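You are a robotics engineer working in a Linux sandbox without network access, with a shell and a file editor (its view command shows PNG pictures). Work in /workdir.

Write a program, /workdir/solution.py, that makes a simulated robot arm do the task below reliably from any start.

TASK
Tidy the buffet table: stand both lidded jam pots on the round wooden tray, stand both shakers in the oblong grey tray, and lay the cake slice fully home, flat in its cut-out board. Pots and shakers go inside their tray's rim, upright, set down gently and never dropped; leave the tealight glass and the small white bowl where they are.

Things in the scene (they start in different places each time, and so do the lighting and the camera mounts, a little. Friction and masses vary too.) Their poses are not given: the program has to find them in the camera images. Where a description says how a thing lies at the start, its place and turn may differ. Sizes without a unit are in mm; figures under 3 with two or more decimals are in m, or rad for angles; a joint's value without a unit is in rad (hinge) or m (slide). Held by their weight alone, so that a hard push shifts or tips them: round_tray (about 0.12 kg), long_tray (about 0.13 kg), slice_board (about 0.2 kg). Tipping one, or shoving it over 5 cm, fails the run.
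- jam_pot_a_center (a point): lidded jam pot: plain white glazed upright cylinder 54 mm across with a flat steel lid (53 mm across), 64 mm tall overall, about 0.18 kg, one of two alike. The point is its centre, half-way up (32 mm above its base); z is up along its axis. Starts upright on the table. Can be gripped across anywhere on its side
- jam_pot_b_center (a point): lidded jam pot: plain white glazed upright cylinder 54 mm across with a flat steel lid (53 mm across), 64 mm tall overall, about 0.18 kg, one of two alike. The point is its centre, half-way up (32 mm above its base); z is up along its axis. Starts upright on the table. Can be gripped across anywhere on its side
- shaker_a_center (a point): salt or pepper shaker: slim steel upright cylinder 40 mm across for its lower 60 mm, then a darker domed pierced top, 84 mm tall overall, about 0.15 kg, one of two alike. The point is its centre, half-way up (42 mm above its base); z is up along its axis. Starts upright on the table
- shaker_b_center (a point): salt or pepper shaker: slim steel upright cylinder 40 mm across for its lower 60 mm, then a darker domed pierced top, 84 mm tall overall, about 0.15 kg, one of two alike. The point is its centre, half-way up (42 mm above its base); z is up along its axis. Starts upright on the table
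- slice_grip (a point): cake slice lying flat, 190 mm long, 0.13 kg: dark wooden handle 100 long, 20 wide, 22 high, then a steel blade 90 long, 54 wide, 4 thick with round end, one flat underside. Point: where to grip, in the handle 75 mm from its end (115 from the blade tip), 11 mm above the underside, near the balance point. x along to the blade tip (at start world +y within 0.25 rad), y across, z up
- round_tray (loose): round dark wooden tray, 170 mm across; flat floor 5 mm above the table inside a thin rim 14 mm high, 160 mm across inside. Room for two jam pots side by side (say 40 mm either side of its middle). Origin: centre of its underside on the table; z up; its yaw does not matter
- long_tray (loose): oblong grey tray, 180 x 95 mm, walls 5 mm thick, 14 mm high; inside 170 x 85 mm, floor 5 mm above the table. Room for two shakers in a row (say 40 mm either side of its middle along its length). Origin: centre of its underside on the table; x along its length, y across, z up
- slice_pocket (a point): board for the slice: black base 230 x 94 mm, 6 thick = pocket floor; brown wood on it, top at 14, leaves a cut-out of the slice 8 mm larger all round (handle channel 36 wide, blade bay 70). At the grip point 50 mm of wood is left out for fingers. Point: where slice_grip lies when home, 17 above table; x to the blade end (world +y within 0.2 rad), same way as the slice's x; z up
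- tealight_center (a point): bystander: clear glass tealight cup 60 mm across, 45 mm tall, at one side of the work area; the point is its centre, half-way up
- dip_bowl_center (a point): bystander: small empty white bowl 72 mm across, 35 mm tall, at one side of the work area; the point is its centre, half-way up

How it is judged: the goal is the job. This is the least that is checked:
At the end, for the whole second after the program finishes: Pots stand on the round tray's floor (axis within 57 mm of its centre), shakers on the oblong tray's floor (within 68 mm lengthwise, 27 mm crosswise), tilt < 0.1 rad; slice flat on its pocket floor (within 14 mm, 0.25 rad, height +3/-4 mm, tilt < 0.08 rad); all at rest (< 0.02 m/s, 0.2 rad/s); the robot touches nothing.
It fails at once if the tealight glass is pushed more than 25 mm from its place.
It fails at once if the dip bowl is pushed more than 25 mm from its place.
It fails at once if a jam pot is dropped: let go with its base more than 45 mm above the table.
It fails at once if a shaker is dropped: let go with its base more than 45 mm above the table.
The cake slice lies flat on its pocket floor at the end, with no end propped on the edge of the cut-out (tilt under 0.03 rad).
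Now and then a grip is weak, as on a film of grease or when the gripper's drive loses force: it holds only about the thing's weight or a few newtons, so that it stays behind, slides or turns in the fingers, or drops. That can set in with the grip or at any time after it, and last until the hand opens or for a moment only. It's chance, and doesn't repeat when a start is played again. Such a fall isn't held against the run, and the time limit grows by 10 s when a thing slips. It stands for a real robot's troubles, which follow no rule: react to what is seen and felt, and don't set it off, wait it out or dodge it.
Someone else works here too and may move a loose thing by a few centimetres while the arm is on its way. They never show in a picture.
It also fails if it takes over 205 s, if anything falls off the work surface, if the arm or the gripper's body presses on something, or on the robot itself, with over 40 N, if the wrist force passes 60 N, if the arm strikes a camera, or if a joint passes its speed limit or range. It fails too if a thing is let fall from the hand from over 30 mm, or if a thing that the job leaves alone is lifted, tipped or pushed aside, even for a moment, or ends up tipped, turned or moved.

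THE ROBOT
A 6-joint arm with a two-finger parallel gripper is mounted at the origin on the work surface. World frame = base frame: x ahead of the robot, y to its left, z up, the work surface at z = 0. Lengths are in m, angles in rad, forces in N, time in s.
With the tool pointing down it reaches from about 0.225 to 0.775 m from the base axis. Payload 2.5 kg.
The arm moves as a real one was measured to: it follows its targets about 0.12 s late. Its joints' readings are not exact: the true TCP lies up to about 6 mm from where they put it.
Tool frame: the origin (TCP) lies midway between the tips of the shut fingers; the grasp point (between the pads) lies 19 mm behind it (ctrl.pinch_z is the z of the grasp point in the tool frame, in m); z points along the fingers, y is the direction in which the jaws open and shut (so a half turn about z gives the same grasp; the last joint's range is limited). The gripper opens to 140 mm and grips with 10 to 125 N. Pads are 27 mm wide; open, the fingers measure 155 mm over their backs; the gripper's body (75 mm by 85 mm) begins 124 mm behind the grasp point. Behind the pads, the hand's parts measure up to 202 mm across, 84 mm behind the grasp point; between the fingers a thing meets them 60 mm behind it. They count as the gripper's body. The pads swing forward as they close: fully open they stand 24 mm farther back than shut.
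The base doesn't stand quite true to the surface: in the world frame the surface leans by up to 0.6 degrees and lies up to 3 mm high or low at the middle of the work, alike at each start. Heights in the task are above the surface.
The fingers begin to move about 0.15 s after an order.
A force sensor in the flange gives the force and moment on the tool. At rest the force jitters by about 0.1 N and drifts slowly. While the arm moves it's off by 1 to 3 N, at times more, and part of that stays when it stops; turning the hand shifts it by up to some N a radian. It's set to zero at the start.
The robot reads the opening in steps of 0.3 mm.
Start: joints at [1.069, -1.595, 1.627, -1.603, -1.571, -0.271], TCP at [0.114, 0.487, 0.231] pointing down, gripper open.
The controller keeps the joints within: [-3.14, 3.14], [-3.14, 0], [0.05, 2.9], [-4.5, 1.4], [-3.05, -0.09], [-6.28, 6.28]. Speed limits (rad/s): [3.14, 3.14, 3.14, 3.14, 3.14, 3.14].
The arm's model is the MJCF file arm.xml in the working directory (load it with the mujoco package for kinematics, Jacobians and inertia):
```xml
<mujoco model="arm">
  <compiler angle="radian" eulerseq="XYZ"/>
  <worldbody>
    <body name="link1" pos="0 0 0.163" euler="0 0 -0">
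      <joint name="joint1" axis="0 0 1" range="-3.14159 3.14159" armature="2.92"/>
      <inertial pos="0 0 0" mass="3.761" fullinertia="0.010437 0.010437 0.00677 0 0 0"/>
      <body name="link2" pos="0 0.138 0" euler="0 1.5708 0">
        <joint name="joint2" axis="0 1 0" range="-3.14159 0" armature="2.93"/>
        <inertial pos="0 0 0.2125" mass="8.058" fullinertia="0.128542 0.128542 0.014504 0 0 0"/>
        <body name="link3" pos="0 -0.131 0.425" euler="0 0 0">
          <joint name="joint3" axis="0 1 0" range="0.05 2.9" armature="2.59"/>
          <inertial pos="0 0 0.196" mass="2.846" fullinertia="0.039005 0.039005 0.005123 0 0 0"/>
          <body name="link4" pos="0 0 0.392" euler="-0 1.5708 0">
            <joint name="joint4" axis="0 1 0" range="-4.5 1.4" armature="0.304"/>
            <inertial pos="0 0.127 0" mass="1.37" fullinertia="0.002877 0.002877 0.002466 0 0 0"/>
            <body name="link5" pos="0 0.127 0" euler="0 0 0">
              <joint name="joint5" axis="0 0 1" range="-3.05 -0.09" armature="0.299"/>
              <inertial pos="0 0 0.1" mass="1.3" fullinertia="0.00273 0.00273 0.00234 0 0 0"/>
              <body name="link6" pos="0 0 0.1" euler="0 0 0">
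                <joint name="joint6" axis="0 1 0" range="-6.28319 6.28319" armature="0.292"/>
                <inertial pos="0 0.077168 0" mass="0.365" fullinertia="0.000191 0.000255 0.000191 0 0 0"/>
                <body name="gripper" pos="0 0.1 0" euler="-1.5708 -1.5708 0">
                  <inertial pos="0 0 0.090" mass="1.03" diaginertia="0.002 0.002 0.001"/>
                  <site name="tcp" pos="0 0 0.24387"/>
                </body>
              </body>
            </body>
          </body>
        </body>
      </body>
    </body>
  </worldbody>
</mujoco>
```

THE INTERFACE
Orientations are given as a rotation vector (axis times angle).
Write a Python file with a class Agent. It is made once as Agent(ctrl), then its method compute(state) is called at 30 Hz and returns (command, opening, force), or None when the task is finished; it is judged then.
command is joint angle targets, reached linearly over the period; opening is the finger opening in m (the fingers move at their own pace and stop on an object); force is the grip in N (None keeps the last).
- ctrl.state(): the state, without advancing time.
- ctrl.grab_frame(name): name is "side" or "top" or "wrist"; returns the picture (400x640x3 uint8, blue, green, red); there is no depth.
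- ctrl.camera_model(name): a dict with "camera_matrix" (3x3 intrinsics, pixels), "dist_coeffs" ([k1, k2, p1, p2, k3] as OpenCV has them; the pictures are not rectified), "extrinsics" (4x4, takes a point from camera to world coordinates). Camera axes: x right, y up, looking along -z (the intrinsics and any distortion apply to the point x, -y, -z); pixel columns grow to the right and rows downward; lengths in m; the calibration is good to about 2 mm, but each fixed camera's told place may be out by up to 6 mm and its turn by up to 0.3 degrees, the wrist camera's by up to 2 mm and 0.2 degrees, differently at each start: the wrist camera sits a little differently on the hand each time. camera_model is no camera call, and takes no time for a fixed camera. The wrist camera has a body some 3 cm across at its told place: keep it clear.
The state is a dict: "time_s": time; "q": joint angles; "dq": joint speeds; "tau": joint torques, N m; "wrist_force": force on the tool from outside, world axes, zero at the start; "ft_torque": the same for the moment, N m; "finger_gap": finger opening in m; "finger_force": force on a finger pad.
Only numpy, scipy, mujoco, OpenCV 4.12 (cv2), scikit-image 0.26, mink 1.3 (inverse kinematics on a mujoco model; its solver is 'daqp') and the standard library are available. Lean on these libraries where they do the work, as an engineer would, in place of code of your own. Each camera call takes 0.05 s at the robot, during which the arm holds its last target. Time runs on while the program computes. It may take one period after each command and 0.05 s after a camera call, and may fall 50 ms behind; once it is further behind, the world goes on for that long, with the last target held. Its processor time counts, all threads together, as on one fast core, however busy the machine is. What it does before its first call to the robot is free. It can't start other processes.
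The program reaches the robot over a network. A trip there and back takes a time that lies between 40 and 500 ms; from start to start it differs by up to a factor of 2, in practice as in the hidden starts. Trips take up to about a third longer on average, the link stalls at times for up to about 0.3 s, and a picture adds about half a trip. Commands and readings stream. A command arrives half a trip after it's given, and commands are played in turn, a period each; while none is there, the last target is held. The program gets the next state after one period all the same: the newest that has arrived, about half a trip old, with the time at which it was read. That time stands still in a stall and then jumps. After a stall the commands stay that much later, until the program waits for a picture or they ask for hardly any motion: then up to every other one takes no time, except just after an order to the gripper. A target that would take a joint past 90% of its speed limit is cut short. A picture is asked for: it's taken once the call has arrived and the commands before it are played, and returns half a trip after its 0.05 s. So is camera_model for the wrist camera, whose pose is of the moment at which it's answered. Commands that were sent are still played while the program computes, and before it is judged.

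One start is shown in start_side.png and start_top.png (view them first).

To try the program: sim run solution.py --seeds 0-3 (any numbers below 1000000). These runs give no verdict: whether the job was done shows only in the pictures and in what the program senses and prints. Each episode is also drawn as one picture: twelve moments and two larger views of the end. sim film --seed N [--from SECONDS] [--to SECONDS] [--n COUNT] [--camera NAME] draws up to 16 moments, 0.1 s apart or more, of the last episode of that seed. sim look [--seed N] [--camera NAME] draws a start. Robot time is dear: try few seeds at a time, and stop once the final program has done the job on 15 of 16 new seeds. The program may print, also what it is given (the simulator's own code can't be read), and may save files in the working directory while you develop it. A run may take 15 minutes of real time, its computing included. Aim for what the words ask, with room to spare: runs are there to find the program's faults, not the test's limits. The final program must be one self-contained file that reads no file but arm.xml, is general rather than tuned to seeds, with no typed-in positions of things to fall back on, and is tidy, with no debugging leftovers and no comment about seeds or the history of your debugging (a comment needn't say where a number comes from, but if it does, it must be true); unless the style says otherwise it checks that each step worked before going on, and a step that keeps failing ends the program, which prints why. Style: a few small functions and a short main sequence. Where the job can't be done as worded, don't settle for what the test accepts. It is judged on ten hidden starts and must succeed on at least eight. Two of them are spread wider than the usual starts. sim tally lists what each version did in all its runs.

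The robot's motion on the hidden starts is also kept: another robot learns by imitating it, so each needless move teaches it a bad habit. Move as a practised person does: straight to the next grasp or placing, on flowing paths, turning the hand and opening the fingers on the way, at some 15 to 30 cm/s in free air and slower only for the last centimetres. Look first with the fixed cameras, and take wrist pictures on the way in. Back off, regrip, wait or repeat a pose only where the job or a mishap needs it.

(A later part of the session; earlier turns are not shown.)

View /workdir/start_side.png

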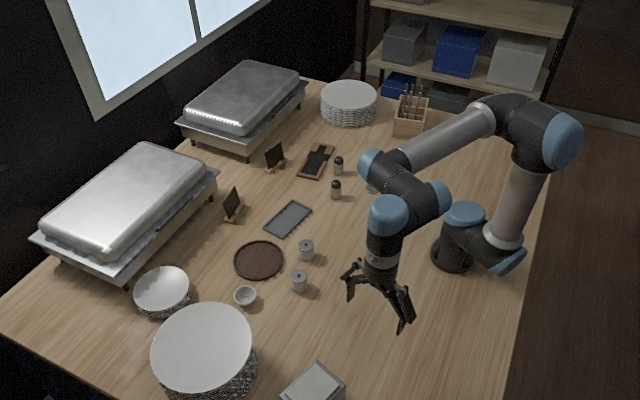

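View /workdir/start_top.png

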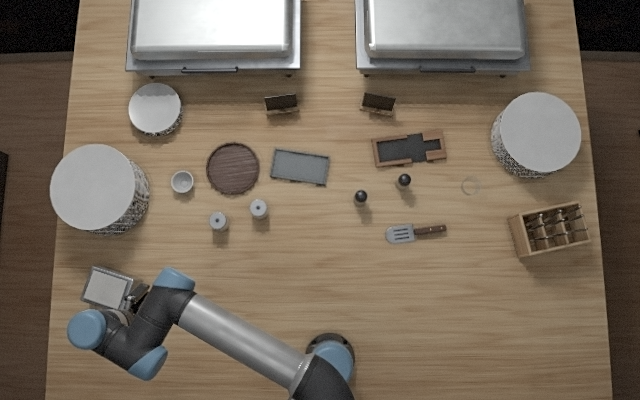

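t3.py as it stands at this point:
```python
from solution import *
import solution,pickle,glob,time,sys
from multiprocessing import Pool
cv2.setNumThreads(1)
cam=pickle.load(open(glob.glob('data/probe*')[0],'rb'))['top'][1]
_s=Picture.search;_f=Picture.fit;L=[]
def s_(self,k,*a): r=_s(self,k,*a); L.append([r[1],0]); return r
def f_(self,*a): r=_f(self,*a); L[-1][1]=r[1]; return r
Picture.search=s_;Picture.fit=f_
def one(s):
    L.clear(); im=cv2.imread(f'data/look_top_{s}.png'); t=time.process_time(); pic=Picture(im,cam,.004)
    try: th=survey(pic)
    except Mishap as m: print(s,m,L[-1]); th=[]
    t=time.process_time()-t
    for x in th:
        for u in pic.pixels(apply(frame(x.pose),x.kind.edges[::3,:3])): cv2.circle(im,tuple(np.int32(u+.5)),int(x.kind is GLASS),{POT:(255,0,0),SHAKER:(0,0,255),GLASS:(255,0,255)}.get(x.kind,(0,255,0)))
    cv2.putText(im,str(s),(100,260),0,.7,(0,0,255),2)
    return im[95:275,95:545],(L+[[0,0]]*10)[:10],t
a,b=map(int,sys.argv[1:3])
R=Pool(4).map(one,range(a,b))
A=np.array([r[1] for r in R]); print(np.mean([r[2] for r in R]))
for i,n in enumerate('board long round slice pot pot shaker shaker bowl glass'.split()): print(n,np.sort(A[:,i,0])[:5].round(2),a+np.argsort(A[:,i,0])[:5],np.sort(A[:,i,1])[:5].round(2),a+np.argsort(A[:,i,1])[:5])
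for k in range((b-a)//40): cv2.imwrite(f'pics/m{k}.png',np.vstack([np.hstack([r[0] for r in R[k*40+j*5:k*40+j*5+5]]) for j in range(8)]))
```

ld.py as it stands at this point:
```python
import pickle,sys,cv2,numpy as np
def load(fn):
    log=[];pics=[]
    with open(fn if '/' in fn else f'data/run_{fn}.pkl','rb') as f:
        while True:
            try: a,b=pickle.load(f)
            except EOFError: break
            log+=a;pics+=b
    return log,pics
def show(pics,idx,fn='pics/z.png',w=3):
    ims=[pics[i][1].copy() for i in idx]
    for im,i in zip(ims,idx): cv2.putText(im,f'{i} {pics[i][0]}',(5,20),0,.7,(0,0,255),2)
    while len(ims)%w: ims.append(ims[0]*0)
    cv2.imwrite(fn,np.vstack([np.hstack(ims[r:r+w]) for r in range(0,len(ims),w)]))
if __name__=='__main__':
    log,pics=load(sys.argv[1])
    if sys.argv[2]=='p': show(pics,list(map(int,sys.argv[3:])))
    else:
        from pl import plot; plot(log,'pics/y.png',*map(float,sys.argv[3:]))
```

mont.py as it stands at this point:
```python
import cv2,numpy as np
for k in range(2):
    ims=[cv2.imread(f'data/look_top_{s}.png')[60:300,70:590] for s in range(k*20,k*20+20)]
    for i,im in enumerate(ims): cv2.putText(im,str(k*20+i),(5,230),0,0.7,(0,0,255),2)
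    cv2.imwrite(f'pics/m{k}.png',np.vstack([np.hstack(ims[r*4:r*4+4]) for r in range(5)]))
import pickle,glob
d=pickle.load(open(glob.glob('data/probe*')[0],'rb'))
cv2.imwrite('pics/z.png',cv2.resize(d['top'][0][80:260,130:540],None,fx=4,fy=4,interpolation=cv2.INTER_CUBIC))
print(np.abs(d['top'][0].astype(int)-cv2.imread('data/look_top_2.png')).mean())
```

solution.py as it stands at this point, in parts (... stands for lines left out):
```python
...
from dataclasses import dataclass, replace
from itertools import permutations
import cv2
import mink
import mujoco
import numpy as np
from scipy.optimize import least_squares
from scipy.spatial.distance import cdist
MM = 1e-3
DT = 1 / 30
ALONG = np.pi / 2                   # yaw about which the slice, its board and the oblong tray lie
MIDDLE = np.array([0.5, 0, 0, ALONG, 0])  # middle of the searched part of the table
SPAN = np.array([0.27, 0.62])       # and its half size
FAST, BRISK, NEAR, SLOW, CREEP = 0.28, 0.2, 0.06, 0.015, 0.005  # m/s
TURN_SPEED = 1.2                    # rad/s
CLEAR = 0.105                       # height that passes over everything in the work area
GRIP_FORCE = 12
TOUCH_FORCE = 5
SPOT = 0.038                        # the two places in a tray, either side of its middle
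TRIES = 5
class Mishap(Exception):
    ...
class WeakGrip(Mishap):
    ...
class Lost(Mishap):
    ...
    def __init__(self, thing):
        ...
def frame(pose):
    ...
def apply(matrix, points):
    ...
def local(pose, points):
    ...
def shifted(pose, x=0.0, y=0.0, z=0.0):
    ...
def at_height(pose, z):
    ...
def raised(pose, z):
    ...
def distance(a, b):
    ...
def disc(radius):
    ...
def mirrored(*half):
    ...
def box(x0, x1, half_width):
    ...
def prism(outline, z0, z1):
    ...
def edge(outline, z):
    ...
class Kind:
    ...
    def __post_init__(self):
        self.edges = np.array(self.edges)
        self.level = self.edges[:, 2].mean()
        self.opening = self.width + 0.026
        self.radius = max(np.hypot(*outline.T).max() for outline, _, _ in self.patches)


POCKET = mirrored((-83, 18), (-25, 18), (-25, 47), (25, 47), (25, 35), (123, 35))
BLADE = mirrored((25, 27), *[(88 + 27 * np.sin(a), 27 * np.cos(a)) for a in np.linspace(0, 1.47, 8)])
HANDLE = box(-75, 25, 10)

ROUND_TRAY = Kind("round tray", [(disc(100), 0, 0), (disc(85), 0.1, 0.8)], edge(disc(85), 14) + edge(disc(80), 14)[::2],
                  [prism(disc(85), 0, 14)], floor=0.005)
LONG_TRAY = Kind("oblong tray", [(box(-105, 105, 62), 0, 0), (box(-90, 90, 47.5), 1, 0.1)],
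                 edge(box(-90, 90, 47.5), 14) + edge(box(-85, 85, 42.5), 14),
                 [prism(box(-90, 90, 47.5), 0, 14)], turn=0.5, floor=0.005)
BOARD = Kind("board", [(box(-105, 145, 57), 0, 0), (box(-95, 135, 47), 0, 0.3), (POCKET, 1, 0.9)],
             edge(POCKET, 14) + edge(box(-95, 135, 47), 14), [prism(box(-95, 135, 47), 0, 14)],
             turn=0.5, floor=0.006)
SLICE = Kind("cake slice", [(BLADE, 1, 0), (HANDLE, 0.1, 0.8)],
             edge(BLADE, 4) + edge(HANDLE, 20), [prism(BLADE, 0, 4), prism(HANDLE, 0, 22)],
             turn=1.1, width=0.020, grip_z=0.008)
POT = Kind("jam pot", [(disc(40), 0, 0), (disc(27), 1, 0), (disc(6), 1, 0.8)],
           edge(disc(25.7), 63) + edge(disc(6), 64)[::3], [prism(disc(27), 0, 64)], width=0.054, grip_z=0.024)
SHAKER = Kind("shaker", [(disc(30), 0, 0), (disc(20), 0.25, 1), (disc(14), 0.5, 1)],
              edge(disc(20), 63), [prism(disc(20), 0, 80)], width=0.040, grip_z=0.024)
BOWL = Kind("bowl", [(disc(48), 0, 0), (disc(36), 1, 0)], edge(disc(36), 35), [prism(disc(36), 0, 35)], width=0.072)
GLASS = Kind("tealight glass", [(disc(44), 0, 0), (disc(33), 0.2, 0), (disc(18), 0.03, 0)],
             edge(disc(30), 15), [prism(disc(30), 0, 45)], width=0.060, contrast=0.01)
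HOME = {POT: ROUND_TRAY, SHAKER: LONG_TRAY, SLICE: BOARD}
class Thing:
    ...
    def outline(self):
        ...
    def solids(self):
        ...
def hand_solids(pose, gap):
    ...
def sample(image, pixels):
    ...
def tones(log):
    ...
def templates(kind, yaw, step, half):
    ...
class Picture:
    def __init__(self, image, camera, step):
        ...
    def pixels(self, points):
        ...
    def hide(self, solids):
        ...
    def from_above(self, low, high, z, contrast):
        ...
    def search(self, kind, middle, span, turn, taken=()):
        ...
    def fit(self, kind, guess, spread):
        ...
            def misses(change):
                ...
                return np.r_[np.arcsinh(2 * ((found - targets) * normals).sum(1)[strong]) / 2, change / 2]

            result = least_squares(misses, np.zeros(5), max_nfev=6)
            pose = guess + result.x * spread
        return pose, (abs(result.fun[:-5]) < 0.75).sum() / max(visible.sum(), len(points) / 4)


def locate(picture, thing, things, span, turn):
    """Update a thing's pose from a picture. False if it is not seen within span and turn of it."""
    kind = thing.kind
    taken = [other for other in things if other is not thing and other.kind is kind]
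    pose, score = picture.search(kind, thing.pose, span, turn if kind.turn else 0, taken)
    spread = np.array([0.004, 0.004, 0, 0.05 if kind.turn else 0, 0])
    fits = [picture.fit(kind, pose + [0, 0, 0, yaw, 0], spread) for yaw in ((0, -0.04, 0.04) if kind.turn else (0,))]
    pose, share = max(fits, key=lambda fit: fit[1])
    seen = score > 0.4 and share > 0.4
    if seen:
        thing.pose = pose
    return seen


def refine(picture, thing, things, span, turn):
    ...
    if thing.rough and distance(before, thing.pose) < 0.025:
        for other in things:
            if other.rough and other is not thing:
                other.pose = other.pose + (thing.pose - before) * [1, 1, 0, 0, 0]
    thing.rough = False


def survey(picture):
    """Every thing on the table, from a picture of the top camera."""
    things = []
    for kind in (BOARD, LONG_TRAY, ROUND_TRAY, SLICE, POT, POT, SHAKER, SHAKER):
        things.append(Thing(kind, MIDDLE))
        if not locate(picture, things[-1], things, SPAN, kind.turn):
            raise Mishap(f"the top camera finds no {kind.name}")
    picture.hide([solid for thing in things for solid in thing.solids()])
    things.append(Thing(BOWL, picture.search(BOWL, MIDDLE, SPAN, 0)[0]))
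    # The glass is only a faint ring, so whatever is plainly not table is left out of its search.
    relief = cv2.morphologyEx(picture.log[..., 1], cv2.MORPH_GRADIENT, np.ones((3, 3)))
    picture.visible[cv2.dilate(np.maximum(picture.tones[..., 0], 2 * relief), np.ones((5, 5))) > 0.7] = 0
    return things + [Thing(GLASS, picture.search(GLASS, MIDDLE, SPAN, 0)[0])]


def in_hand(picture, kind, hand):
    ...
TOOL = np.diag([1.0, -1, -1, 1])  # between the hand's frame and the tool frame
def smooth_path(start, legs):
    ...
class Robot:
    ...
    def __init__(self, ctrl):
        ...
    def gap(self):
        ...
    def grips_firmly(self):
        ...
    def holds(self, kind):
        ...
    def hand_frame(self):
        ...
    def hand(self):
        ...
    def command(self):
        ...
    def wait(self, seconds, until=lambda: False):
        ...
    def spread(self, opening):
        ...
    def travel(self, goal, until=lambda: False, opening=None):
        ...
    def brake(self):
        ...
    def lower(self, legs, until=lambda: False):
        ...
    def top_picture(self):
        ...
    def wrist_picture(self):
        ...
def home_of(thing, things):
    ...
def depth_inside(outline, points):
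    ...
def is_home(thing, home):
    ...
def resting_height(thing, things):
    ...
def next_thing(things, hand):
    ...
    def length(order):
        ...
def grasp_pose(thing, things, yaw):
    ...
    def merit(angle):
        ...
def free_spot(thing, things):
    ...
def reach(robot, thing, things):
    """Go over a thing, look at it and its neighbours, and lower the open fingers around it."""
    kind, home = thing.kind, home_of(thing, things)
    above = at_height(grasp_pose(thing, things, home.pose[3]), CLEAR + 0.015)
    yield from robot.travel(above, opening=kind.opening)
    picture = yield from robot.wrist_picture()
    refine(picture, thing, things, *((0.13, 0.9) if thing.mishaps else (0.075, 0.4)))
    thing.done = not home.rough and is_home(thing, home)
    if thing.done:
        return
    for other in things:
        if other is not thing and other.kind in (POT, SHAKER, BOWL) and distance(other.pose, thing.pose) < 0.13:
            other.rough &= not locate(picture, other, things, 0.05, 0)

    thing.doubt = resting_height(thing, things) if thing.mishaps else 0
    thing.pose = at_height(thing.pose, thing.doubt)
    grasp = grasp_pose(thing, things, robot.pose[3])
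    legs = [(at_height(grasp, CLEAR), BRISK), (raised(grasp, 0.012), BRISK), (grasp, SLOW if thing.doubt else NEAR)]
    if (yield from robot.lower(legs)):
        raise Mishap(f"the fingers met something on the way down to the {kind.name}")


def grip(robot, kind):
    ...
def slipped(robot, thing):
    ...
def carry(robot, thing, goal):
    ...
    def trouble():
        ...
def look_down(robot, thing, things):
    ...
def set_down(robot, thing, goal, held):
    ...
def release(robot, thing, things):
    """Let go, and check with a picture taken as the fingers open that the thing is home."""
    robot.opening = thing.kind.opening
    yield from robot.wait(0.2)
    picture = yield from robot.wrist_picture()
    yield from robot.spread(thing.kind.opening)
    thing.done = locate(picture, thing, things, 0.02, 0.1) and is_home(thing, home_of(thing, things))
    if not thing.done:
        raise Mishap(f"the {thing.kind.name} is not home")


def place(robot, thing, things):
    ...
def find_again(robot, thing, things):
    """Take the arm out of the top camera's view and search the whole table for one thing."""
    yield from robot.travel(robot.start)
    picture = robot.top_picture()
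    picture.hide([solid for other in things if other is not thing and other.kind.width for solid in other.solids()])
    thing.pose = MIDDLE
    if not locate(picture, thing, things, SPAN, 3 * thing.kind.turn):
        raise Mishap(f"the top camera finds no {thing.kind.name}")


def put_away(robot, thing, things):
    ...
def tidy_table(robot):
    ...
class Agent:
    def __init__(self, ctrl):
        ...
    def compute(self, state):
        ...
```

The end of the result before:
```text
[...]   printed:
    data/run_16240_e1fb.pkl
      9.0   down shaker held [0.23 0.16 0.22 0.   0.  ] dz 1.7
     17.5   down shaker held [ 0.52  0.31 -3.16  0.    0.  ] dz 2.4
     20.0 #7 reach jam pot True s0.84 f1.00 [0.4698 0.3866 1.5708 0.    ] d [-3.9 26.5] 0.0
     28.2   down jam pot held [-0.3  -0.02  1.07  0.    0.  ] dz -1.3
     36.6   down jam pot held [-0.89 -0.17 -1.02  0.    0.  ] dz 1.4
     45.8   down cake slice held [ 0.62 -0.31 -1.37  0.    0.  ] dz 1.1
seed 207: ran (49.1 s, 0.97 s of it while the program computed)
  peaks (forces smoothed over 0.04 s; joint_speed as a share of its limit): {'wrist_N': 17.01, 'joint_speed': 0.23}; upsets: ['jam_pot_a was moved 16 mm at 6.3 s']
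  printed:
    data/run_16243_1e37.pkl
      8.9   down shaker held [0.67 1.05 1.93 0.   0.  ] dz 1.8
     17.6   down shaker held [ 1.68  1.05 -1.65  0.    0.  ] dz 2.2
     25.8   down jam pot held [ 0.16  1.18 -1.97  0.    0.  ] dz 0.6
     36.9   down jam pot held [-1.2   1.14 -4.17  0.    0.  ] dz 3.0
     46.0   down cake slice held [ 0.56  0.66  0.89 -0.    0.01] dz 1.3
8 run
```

```bash
cd /workdir; cat > sl.py <<'E'
from ld import *
import glob
np.set_printoptions(precision=3,suppress=True,linewidth=150)
for r in sys.argv[1:]:
    log,_=load(r); last=-9
    for i,l in enumerate(log):
        s=l[1]
        if l[0] in('carry','set_down') and s['finger_force']<8 and abs(s['time_s']-last)>3:
            last=s['time_s']; print(r)
            for m in log[max(i-6,0):i+21:3]: print('   ',m[0],round(m[1]['time_s'],2),m[2][2].round(3),m[3][:3],round(m[1]['finger_gap'],4),round(m[1]['finger_force'],1),m[1]['wrist_force'][2].round(1))
E
python sl.py 16088_16a4 16089_860d 16208_b50c; python ld.py 16089_1b55 p 14 15 16
cat > ends.py <<'E'
import cv2,numpy as np,glob,sys,os
ims=[]
for s in sys.argv[1:]:
    im=cv2.imread(max(glob.glob(f'pics/film_*_{s}.png'),key=os.path.getmtime))[675:]
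    im=np.hstack([im[30:360,170:400],im[60:390,680:1140]]); cv2.putText(im,s,(5,20),0,.7,(0,0,255),2); ims.append(im)
while len(ims)%3: ims.append(ims[0]*0)
cv2.imwrite('pics/y.png',np.vstack([np.hstack(ims[i:i+3]) for i in range(0,len(ims),3)]))
E
python ends.py $(seq 200 207)
```

View /workdir/pics/z.png

View /workdir/pics/y.png

```text
16088_16a4
    carry 31.66 0.091 [0.435 0.113 0.03 ] 0.0527 12.1 -2.5
    carry 31.74 0.11 [0.435 0.113 0.04 ] 0.0525 12.1 -1.8
    carry 31.87 0.123 [0.435 0.113 0.062] 0.0488 0.1 0.6
    carry 31.96 0.13 [0.435 0.113 0.08 ] 0.045 0.0 -0.3
    carry 32.05 0.131 [0.436 0.112 0.098] 0.045 0.0 0.8
    carry 32.16 0.131 [0.44  0.109 0.116] 0.045 0.0 1.2
    carry 32.26 0.131 [0.444 0.105 0.126] 0.045 0.0 0.9
    carry 32.37 0.131 [0.446 0.104 0.13 ] 0.045 0.0 -0.6
    carry 32.46 0.131 [0.446 0.103 0.13 ] 0.0612 0.0 -0.3
16089_860d
    carry 32.33 0.115 [0.557 0.344 0.052] 0.039 11.9 -0.1
    carry 32.42 0.125 [0.557 0.344 0.064] 0.0379 11.7 -1.0
    carry 32.53 0.129 [0.557 0.344 0.082] 0.0315 0.0 -0.5
    carry 32.61 0.131 [0.557 0.344 0.097] 0.031 0.0 -0.1
    carry 32.73 0.131 [0.558 0.338 0.116] 0.031 0.0 0.0
    carry 32.83 0.131 [0.559 0.323 0.125] 0.031 0.0 0.6
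    carry 32.93 0.131 [0.561 0.304 0.129] 0.031 0.0 0.4
    carry 33.03 0.131 [0.562 0.295 0.131] 0.031 0.0 0.6
    carry 33.13 0.131 [0.562 0.294 0.131] 0.0408 0.0 0.2
16208_b50c
    carry 30.6 0.104 [ 0.532 -0.352  0.041] 0.0392 11.9 -0.8
    carry 30.7 0.119 [ 0.532 -0.352  0.059] 0.0384 11.8 -1.4
    carry 30.81 0.128 [ 0.532 -0.352  0.08 ] 0.0315 0.0 -0.3
    carry 30.9 0.132 [ 0.533 -0.351  0.098] 0.031 0.0 -0.0
    carry 30.99 0.132 [ 0.534 -0.348  0.113] 0.031 0.0 1.1
    carry 31.09 0.132 [ 0.538 -0.337  0.124] 0.031 0.0 0.7
    carry 31.18 0.132 [ 0.542 -0.328  0.13 ] 0.031 0.0 0.9
    carry 31.29 0.132 [ 0.543 -0.324  0.132] 0.031 0.0 0.4
    reach 31.41 0.132 [ 0.543 -0.323  0.132] 0.0554 0.0 0.1
```

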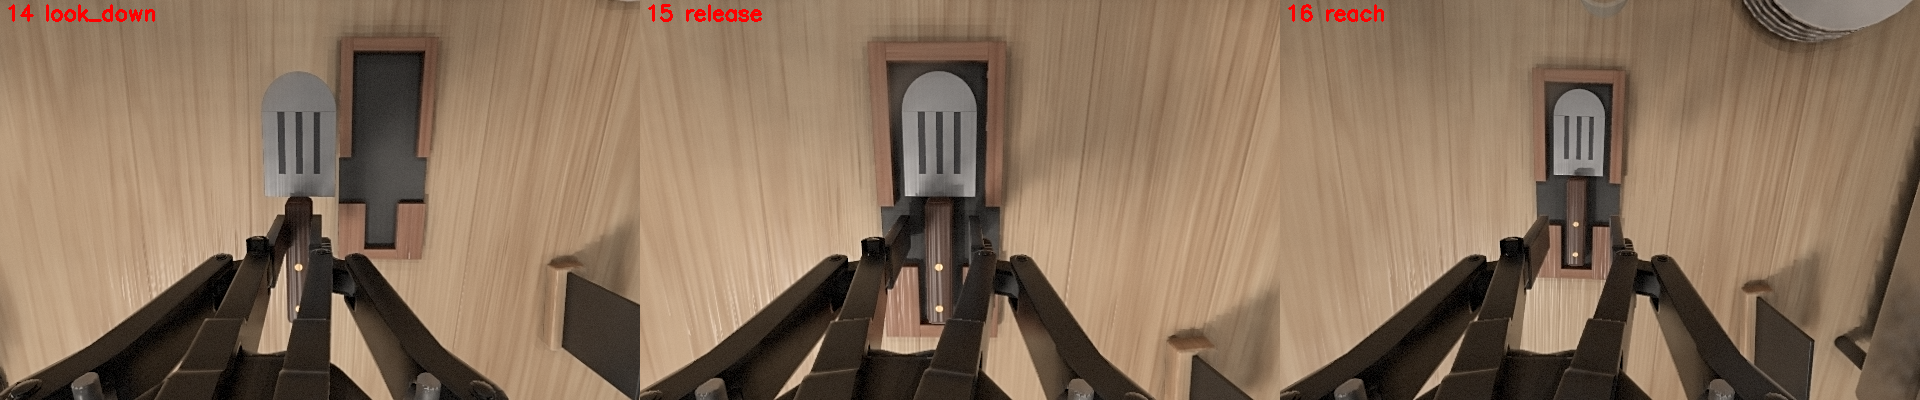

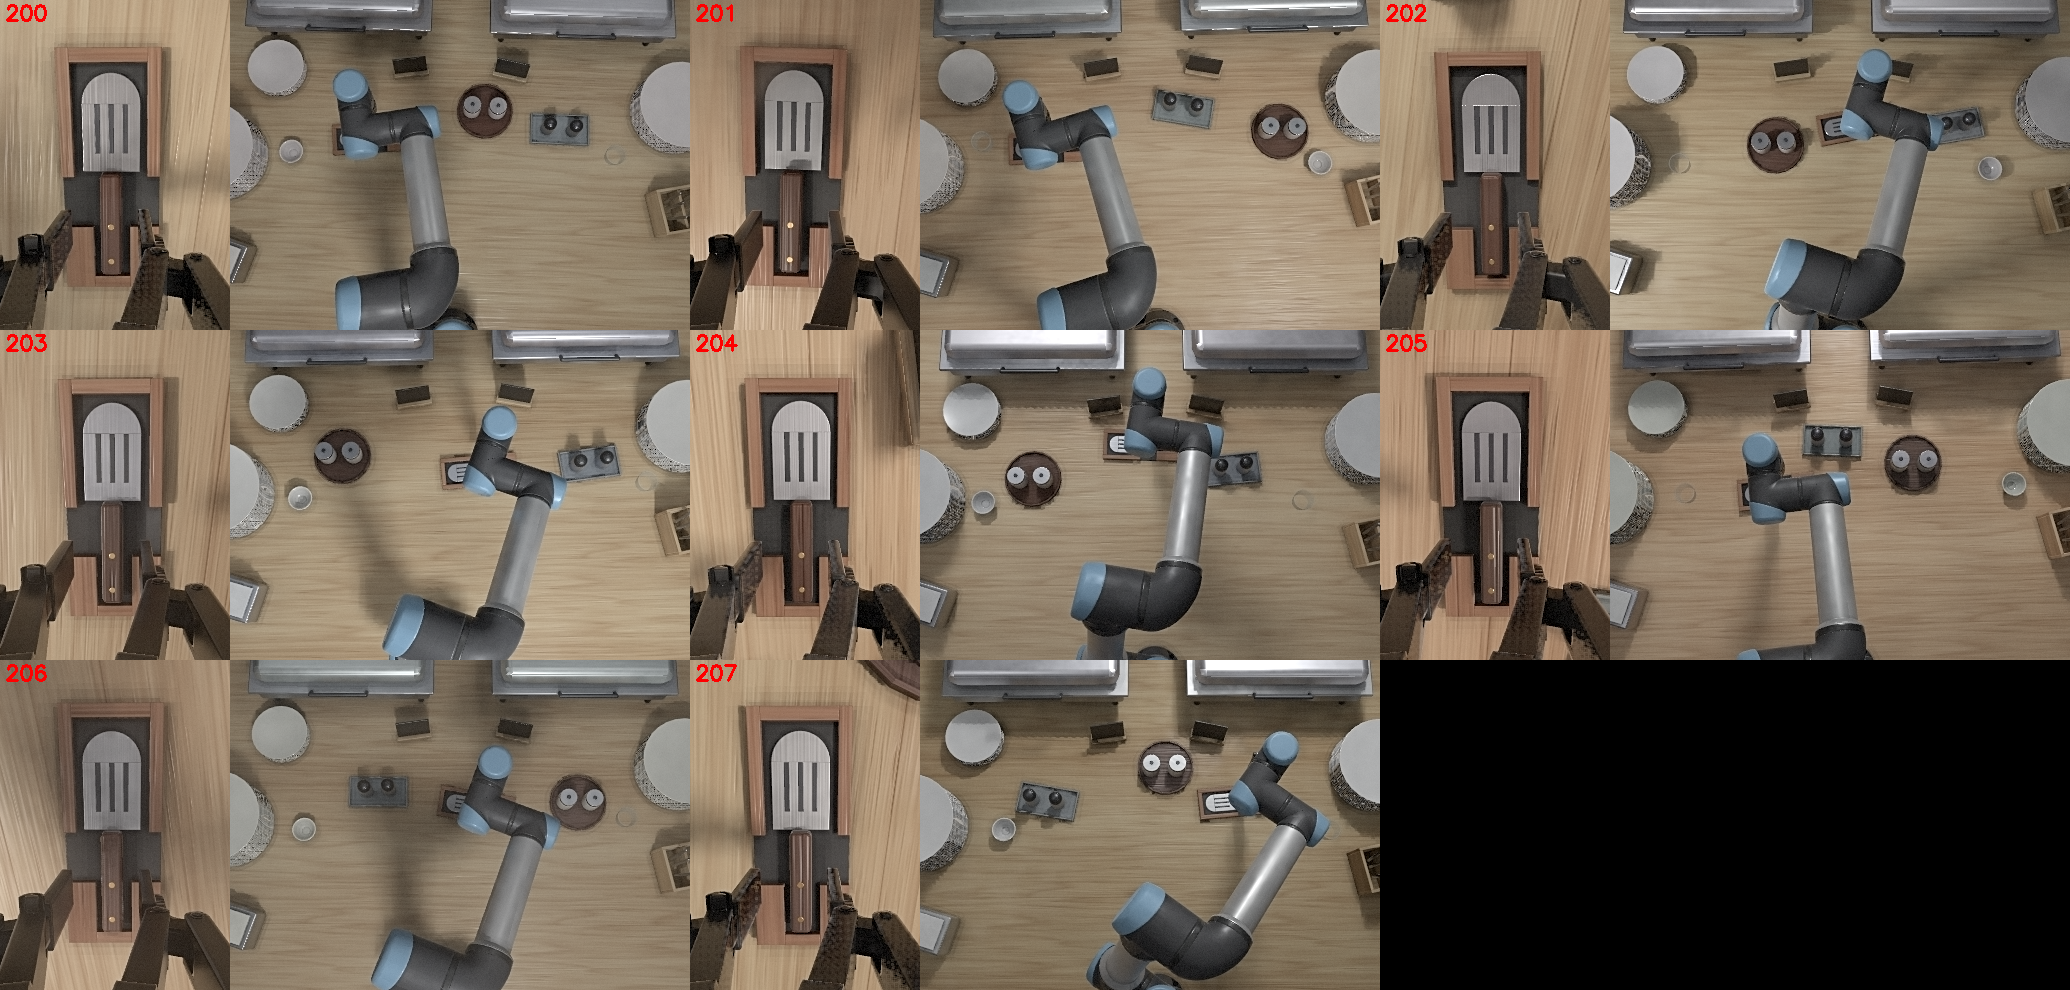

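```bash
cd /workdir; for s in $(seq 120 319); do p=$(sim look --seed $((s+5000)) --camera top | sed 's/picture: //'); mv $p data/look_top_$s.png; done
python - <<'E'
s=open('solution.py').read()
def rep(a,b):
    global s
    assert a in s,a
    s=s.replace(a,b)
a=s.index('def locate'); b=s.index('def survey')
s=s[:a]+'''def locate(picture, thing, things, span, turn, min_score=0.3):
    """Update a thing's pose from a picture. False if it is not seen within span and turn of it."""
    kind = thing.kind
    twins = [other for other in things if other is not thing and other.kind is kind]
    match, score = picture.search(kind, thing.pose, span, turn if kind.turn else 0, twins)
    guesses = [match]
    if kind.turn:
        guesses += [match + [0, 0, 0, yaw, 0] for yaw in (-0.04, 0.04)]
        guesses += [thing.pose] if distance(match, thing.pose) < 0.015 else []
    spread = np.array([0.004, 0.004, 0, 0.05 if kind.turn else 0, 0])
    pose, share = max((picture.fit(kind, guess, spread) for guess in guesses), key=lambda fit: fit[1])
    seen = score > min_score and share > 0.4
    if seen:
        thing.pose = pose
    return seen


def refine(picture, thing, things, span, turn):
    """Locate a thing in a wrist picture, and correct the others for the top camera's error."""
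    before = thing.pose
    if not locate(picture, thing, things, span, turn):
        raise Lost(thing)
    moved = thing.kind in HOME and distance(before, thing.pose) > 0.02
    if thing.rough and not moved:
        for other in things:
            if other.rough and other is not thing:
                other.pose = other.pose + (thing.pose - before) * [1, 1, 0, 0, 0]
    thing.rough = False


'''+s[b:]
rep("locate(picture, other, things, 0.05, 0)","locate(picture, other, things, 0.05, 0, min_score=0.5)")
rep("locate(picture, thing, things, 0.02, 0.1)","locate(picture, thing, things, 0.02, 0.1, min_score=0.4)")
rep("3 * thing.kind.turn)","np.pi if thing.kind is SLICE else thing.kind.turn, min_score=0.45)")
rep("turn=0.5, floor=0.005","turn=0.7, floor=0.005");rep("turn=0.5, floor=0.006","turn=0.7, floor=0.006");rep("turn=1.1","turn=1.3")
open('solution.py','w').write(s)
E
OMP_NUM_THREADS=1 python t3.py 120 320
cat > t6.py <<'E'
from solution import *
from ld import *
import glob
np.set_printoptions(precision=2,suppress=True,linewidth=170)
cv2.setNumThreads(1)
_s=Picture.search;_f=Picture.fit;L={}
def s_(self,*a): r=_s(self,*a); L['s']=r[1]; L['f']=0; return r
def f_(self,*a): r=_f(self,*a); L['f']=max(L['f'],r[1]); return r
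Picture.search=s_;Picture.fit=f_
R={}
for fn in sorted(glob.glob('data/run_*_*')):
    log,pics=load(fn); k=None
    for i,(tag,im,cam,hand,st) in enumerate(pics):
        pic=Picture(im,cam,.003); pic.hide(hand_solids(hand,st['finger_gap']))
        if tag=='look_down':
            k=min(HOME,key=lambda k:abs(k.width-st['finger_gap'])); pic.hide(Thing(k,raised(hand,-k.grip_z)).solids())
            t=Thing(HOME[k],at_height(shifted(hand,x=.02,y=-.08*(k is SLICE)),0)); locate(pic,t,[],.075,.3)
        elif tag=='release':
            t=Thing(k,at_height(hand,.005)); locate(pic,t,[],.02,.1)
        else: continue
        R.setdefault((tag,t.kind.name),[]).append((L['s'],L['f'],*(local(hand,t.pose[:3])[:2]*1000)))
for k,v in R.items(): v=np.array(v); print(k,len(v),np.sort(v[:,0])[:4],np.sort(v[:,1])[:4],v[:,2:].min(0),v[:,2:].max(0))
E
python t6.py
```

```text
1.49187602364
board [0.53 0.56 0.58 0.59 0.6 ] [294 252 167 165 244] [0.72 0.73 0.75 0.76 0.76] [236 262 198 123 167]
long [0.61 0.64 0.64 0.66 0.67] [251 316 269 244 319] [0.74 0.75 0.76 0.77 0.77] [136 282 121 142 273]
round [0.48 0.54 0.59 0.61 0.61] [146 209 301 248 152] [0.76 0.76 0.76 0.77 0.78] [244 232 310 254 152]
slice [0.64 0.65 0.71 0.71 0.72] [205 293 256 136 255] [0.76 0.76 0.78 0.79 0.79] [175 216 300 226 271]
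pot [0.63 0.65 0.65 0.65 0.65] [310 249 156 135 146] [0.71 0.77 0.77 0.79 0.81] [142 135 254 167 176]
pot [0.54 0.56 0.57 0.58 0.58] [316 249 204 146 310] [0.73 0.77 0.77 0.81 0.81] [310 172 223 204 288]
shaker [0.76 0.77 0.78 0.78 0.78] [128 262 185 244 256] [0.81 0.83 0.89 0.89 0.89] [140 258 183 156 216]
shaker [0.59 0.61 0.62 0.64 0.66] [204 244 144 175 316] [0.78 0.81 0.83 0.89 0.89] [284 156 125 173 241]
bowl [0.6  0.67 0.68 0.69 0.7 ] [250 185 246 228 216] [0. 0. 0. 0. 0.] [120 121 122 123 124]
glass [0.31 0.33 0.35 0.36 0.36] [315 256 233 153 292] [0. 0. 0. 0. 0.] [120 121 122 123 124]
('look_down', 'oblong tray') 26 [0.8  0.8  0.82 0.82] [0.85 0.88 0.93 0.94] [ -4.06 -14.59] [39.   5.1]
('release', 'shaker') 20 [0.59 0.59 0.61 0.63] [0.67 0.72 0.75 0.78] [-5.18 -0.81] [2.2  3.03]
('look_down', 'round tray') 21 [0.59 0.61 0.65 0.66] [0.62 0.63 0.63 0.67] [  0.8  -10.96] [59.1   4.48]
('release', 'jam pot') 21 [0.66 0.66 0.67 0.69] [0.92 0.94 0.94 0.94] [-2.31 -1.1 ] [1.19 1.5 ]
('look_down', 'board') 12 [0.72 0.75 0.77 0.79] [0.79 0.81 0.81 0.83] [ 18.3  -87.42] [ 27.12 -78.79]
('release', 'cake slice') 11 [0.75 0.75 0.76 0.76] [0.74 0.76 0.83 0.84] [-1.75 -1.2 ] [1.38 0.98]
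```

```bash
cd /workdir; python - <<'E'
import cv2,numpy as np
def tile(s):
    k,j=divmod(s-120,40); im=cv2.imread(f'pics/m{k}.png'); r,c=divmod(j,5); return im[r*180:r*180+180,c*450:c*450+450]
S=[294,252,167,165,251,316,146,209,301,205,293,310,249,204,244,144,175,250,185,142,135,172,284,140]
cv2.imwrite('pics/z.png',np.vstack([np.hstack([tile(s) for s in S[i:i+4]]) for i in range(0,24,4)]))
E
sed -n '/^def in_hand/,$p' solution.py; awk 'length>120' solution.py; wc -l solution.py
```

View /workdir/pics/z.png

```text
def in_hand(picture, kind, hand):
    """Pose of the held thing, which may have slid or turned between the pads; None if not made out."""
    if kind is SLICE:
        slips = [(0, pitch) for pitch in (0, 0.15, -0.15, 0.3, -0.3)]
        spread = np.array([0.002, 0.002, 0.002, 0.01, 0.05])
    else:
        slips = [(down, 0) for down in (0, 0.01, 0.02, 0.03)]
        spread = np.array([0.0005, 0.001, 0.005, 0, 0])
    if kind is SHAKER:  # its dome hides the far half of the edge
        kind = replace(kind, edges=edge(disc(20), 60)[-9:] + edge(disc(20), 60)[:9])
    for down, pitch in slips:
        pose, share = picture.fit(kind, shifted(hand + [0, 0, 0, 0, pitch], z=-kind.grip_z - down), spread)
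        if share > 0.7:
            return pose
    return None


# ---------------------------------------------------------------- the robot

TOOL = np.diag([1.0, -1, -1, 1])  # between the hand's frame and the tool frame


def smooth_path(start, legs):
    """Poses, one a period, through legs of (pose, speed), with starts, corners and stops rounded off."""
    poses = np.array([start] + [pose for pose, _ in legs])
    steps = np.diff(poses, axis=0)
    durations = np.maximum(np.linalg.norm(steps[:, :3], axis=1) / [speed for _, speed in legs],
                           abs(steps[:, 3:]).max(1) / TURN_SPEED)
    times = np.r_[0, np.cumsum(durations + 1e-6)]
    window = np.hanning(15)[1:-1]
    ticks = np.arange(2 - len(window), times[-1] / DT + len(window)) * DT
    return np.transpose([np.convolve(np.interp(ticks, times, axis), window / window.sum(), "valid")
                         for axis in poses.T])


class Robot:
    """Its motions are generators that yield once per control period."""

    def __init__(self, ctrl):
        model = mujoco.MjModel.from_xml_path("arm.xml")
        self.target, self.actual = mink.Configuration(model), mink.Configuration(model)
        self.task = mink.FrameTask("tcp", "site", position_cost=1, orientation_cost=1)
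        self.ctrl, self.state = ctrl, ctrl.state()
        self.target.update(self.state["q"])
        hand = self.hand_frame()
        self.pose = self.start = np.r_[hand[:3, 3], np.arctan2(hand[1, 0], hand[0, 0]), 0]
        self.step, self.opening = np.zeros(5), self.gap
        self.wrist_camera = ctrl.camera_model("wrist")
        self.mount = np.linalg.inv(hand) @ self.wrist_camera["extrinsics"]

    @property
    def gap(self):
        return self.state["finger_gap"]

    def grips_firmly(self):
        return self.state["finger_force"] > 0.7 * GRIP_FORCE

    def holds(self, kind):
        return self.opening < kind.width and abs(self.gap - kind.width) < 0.005

    def hand_frame(self):
        self.actual.update(self.state["q"])
        return self.actual.get_transform_frame_to_world("tcp", "site").as_matrix() @ TOOL

    def hand(self):
        """Where the joints say the hand is, turned as it was told."""
        return np.r_[self.hand_frame()[:3, 3], self.pose[3:]]

    def command(self):
        self.task.set_target(mink.SE3.from_matrix(frame(self.pose) @ TOOL))
        for _ in range(2):
            self.target.integrate_inplace(mink.solve_ik(self.target, [self.task], 1, "daqp", 1e-6), 1)
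        return self.target.q.copy(), self.opening, GRIP_FORCE

    def wait(self, seconds, until=lambda: False):
        for _ in range(round(seconds / DT)):
            if until():
                break
            yield

    def spread(self, opening):
        self.opening = opening
        yield from self.wait(1.5, until=lambda: self.gap > opening - 0.012)

    def travel(self, goal, until=lambda: False, opening=None):
        """Rise and cross to the goal, setting the opening once clear. True if cut short by until."""
        above = at_height(self.pose, goal[2])
        legs = [(above, BRISK)] if self.pose[2] < CLEAR else []
        line = np.linspace(above, goal, 30)
        radii = np.hypot(*line[:, :2].T)
        if radii.min() < min(0.28, radii[0], radii[-1]):  # swing round the arm's own base
            legs.append((line[radii.argmin()] * np.r_[[0.3 / radii.min()] * 2, 1, 1, 1], FAST))
        for pose in smooth_path(self.pose, legs + [(goal, FAST)]):
            self.step, self.pose = pose - self.pose, pose
            if opening and pose[2] > CLEAR:
                self.opening = opening
            yield
            if until():
                return True
        return False

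    def brake(self):
        for share in (0.9, 0.7, 0.5, 0.3, 0.1):
            self.pose = self.pose + share * self.step
            yield

    def lower(self, legs, until=lambda: False):
        """Go down through legs. At a touch, or on until, return to where that was felt and give True."""
        limit = self.state["wrist_force"][2] + TOUCH_FORCE
        for self.pose in smooth_path(self.pose, legs):
            yield
            if self.state["wrist_force"][2] > limit or until():
                self.pose = self.hand()
                return True
        return False

    def top_picture(self):
        return Picture(self.ctrl.grab_frame("top"), self.ctrl.camera_model("top"), step=0.004)

    def wrist_picture(self):
        yield from self.wait(2 * DT)  # the arm lags behind its target
        image = self.ctrl.grab_frame("wrist")
        self.state = self.ctrl.state()
        picture = Picture(image, dict(self.wrist_camera, extrinsics=self.hand_frame() @ self.mount), step=0.003)
        picture.hide(hand_solids(self.hand(), self.gap))
        return picture


# ---------------------------------------------------------------- planning

def home_of(thing, things):
    return next(other for other in things if other.kind is HOME[thing.kind])


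def depth_inside(outline, points):
    """How far inside an outline each point lies, seen from above; negative outside."""
    return np.array([cv2.pointPolygonTest(np.float32(outline), tuple(point[:2]), True) for point in points])


def is_home(thing, home):
    if thing.kind is SLICE:
        return depth_inside(POCKET, local(home.pose, thing.outline())).min() > MM
    x, y, _ = local(home.pose, thing.pose[:3])
    return np.hypot(abs(x) - SPOT, y) < 0.015


def resting_height(thing, things):
    """0 on the table; on or across a tray or the board, about half-way between their floors and rims."""
    rims = [cv2.convexHull(np.float32(other.outline()[:, :2])) for other in things if other.kind.floor]
    return 0.008 * any(depth_inside(rim, thing.outline()).max() > 0.005 for rim in rims)


def next_thing(things, hand):
    """The first thing of the shortest tour. The slice goes last, as its low grasp needs the most room."""
    todo = [thing for thing in things if thing.kind in HOME and not thing.done]

    def length(order):
        stops = [hand] + [stop.pose for thing in order for stop in (thing, home_of(thing, things))]
        return order[-1].kind is not SLICE, sum(map(distance, stops, stops[1:]))

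    return min(permutations(todo), key=length)[0] if todo else None


def grasp_pose(thing, things, yaw):
    """The grasp; on a round thing, the least turn from yaw that keeps the fingers off its neighbours."""
    grasp = raised(thing.pose, thing.kind.grip_z)
    if thing.kind is SLICE:
        return grasp
    others = np.vstack([other.outline()[:, :2] for other in things if other is not thing and other.kind.width])
    fingers = np.linspace(-1, 1, 21)[:, None] * (thing.kind.opening / 2 + 0.02)

    def merit(angle):
        room = cdist(grasp[:2] + fingers * [-np.sin(angle), np.cos(angle)], others).min()
        return min(room, 0.035) - 0.004 * abs(angle - yaw)

    grasp[3] = max(yaw, *(ALONG + np.radians(np.arange(-90, 91, 5))), key=merit)
    return grasp


def free_spot(thing, things):
    """How far along its home a thing goes: opposite its twin, or else at the far end."""
    twin = next((other for other in things if other.kind is thing.kind and other.done), thing)
    return 0 if thing.kind is SLICE else -np.copysign(SPOT, local(home_of(thing, things).pose, twin.pose[:3])[0])


# ---------------------------------------------------------------- the steps

def reach(robot, thing, things):
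    """Go over a thing, look at it and its neighbours, and lower the open fingers around it."""
    kind, home = thing.kind, home_of(thing, things)
    above = at_height(grasp_pose(thing, things, home.pose[3]), CLEAR + 0.015)
    yield from robot.travel(above, opening=kind.opening)
    picture = yield from robot.wrist_picture()
    refine(picture, thing, things, *((0.13, 0.9) if thing.mishaps else (0.075, 0.4)))
    thing.done = not home.rough and is_home(thing, home)
    if thing.done:
        return
    for other in things:
        if other is not thing and other.kind in (POT, SHAKER, BOWL) and distance(other.pose, thing.pose) < 0.13:
            other.rough &= not locate(picture, other, things, 0.05, 0, min_score=0.5)

    thing.doubt = resting_height(thing, things) if thing.mishaps else 0
    thing.pose = at_height(thing.pose, thing.doubt)
    grasp = grasp_pose(thing, things, robot.pose[3])
    legs = [(at_height(grasp, CLEAR), BRISK), (raised(grasp, 0.012), BRISK), (grasp, SLOW if thing.doubt else NEAR)]
    if (yield from robot.lower(legs)):
        raise Mishap(f"the fingers met something on the way down to the {kind.name}")


def grip(robot, kind):
    robot.opening = kind.width - 0.009
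    yield from robot.wait(1.3, until=robot.grips_firmly)
    if not robot.holds(kind):
        raise Mishap(f"the fingers missed the {kind.name}")
    if not robot.grips_firmly():
        raise WeakGrip(f"the grip on the {kind.name} is weak")


def slipped(robot, thing):
    """The mishap of a thing gone from the fingers, which is then looked for below them."""
    thing.pose = at_height(robot.hand(), 0) * [1, 1, 1, 1, 0]
    return Mishap(f"the {thing.kind.name} slipped out of the fingers")


def carry(robot, thing, goal):
    """Lift a thing and bring it to where the wrist camera sees its goal past it."""
    kind, start = thing.kind, robot.pose
    look = shifted(goal, x=-0.02, y=0.08) if kind is SLICE else goal

    def trouble():
        lifting_off = robot.pose[2] < kind.grip_z + thing.doubt + 0.008
        return not robot.holds(kind) or (lifting_off and not robot.grips_firmly())

    if not (yield from robot.travel(at_height(look, CLEAR + kind.grip_z), until=trouble)):
        return
    if robot.holds(kind):
        yield from robot.lower([(start, NEAR)])
        raise WeakGrip(f"the grip on the {kind.name} gave way")
    mishap = slipped(robot, thing)
    yield from robot.brake()
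    raise mishap


def look_down(robot, thing, things):
    """Look at the held thing and its home. Returns the thing's pose in the hand's frame, if made out."""
    picture = yield from robot.wrist_picture()
    hand = robot.hand()
    if not robot.holds(thing.kind):
        raise slipped(robot, thing)
    seen = in_hand(picture, thing.kind, hand)
    thing.pose = raised(hand, -thing.kind.grip_z) if seen is None else seen
    picture.hide([solid for other in things if other.kind is thing.kind for solid in other.solids()])
    refine(picture, home_of(thing, things), things, 0.075, 0.3)
    return None if seen is None else np.r_[local(hand, seen[:3]), seen[3:] - hand[3:]]


def set_down(robot, thing, goal, held):
    """Lower a thing by touch until it rests at goal, slowing sooner if its height is in doubt."""
    kind = thing.kind
    if held is None:
        held, doubt = np.array([0, 0, -kind.grip_z, 0, 0]), 0.03
    elif held[2] < -kind.grip_z - 0.004 or abs(held[4]) > 0.09:
        doubt = 0.01
    else:
        held, doubt = np.r_[held[:2], -kind.grip_z, held[3], 0], thing.doubt
    hand = shifted(goal - np.r_[0, 0, 0, held[3:]], *-held[:3])
    legs = [(at_height(hand, robot.pose[2] - 0.005), BRISK), (raised(hand, doubt + 0.02), BRISK),
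            (raised(hand, doubt + 0.008), NEAR), (raised(hand, 0.0035), SLOW),
            (raised(hand, -0.005 - thing.doubt), CREEP)]
    yield from robot.lower(legs, until=lambda: not robot.holds(kind))
    if not robot.holds(kind):
        raise slipped(robot, thing)
    # An early touch is either a rim or a small slide in the fingers; after a second look it is taken as a slide.
    if robot.pose[2] - hand[2] > max(doubt + 0.0075, 0.02 * bool(thing.mishaps)):
        raise Mishap(f"the {kind.name} came to rest too high")
    thing.pose = goal


def release(robot, thing, things):
    """Let go, and check with a picture taken as the fingers open that the thing is home."""
    robot.opening = thing.kind.opening
    yield from robot.wait(0.2)
    picture = yield from robot.wrist_picture()
    yield from robot.spread(thing.kind.opening)
    thing.done = locate(picture, thing, things, 0.02, 0.1, min_score=0.4) and is_home(thing, home_of(thing, things))
    if not thing.done:
        raise Mishap(f"the {thing.kind.name} is not home")


def place(robot, thing, things):
    home, spot = home_of(thing, things), free_spot(thing, things)
    yield from carry(robot, thing, shifted(home.pose, x=min(spot, 0)))
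    held = yield from look_down(robot, thing, things)
    yield from set_down(robot, thing, shifted(home.pose, x=spot, z=home.kind.floor), held)
    yield from release(robot, thing, things)


def find_again(robot, thing, things):
    """Take the arm out of the top camera's view and search the whole table for one thing."""
    yield from robot.travel(robot.start)
    picture = robot.top_picture()
    picture.hide([solid for other in things if other is not thing and other.kind.width for solid in other.solids()])
    thing.pose = MIDDLE
    if not locate(picture, thing, things, SPAN, np.pi if thing.kind is SLICE else thing.kind.turn, min_score=0.45):
        raise Mishap(f"the top camera finds no {thing.kind.name}")


def put_away(robot, thing, things):
    """Take a thing home, picking the work up again wherever a mishap leaves it."""
    kind, mishap = thing.kind, None
    while not thing.done:
        try:
            if not robot.holds(kind):
                if not isinstance(mishap, WeakGrip):
                    yield from reach(robot, thing, things)
                if thing.done:
                    return
                yield from grip(robot, kind)
            yield from place(robot, thing, things)
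        except Mishap as error:
            mishap = error
            thing.mishaps += 1
            print(f"{robot.state['time_s']:.1f} s: {mishap}")
            if thing.mishaps == TRIES:
                raise Mishap(f"{TRIES} tries at the {kind.name} have failed") from mishap
            if isinstance(mishap, WeakGrip) or not robot.holds(kind):
                yield from robot.spread(kind.opening)
            if isinstance(mishap, Lost):
                yield from find_again(robot, mishap.thing, things)


def tidy_table(robot):
    things = survey(robot.top_picture())
    while thing := next_thing(things, robot.pose):
        yield from put_away(robot, thing, things)
    yield from robot.travel(at_height(robot.pose, CLEAR))


class Agent:
    def __init__(self, ctrl):
        cv2.setNumThreads(1)
        self.robot = Robot(ctrl)
        self.job = tidy_table(self.robot)

    def compute(self, state):
        self.robot.state = state
        try:
            next(self.job)
        except StopIteration:
            return None
        except Mishap as mishap:
            print(f"Stopped: {mishap}")
            return None
        return self.robot.command()
685 solution.py
```

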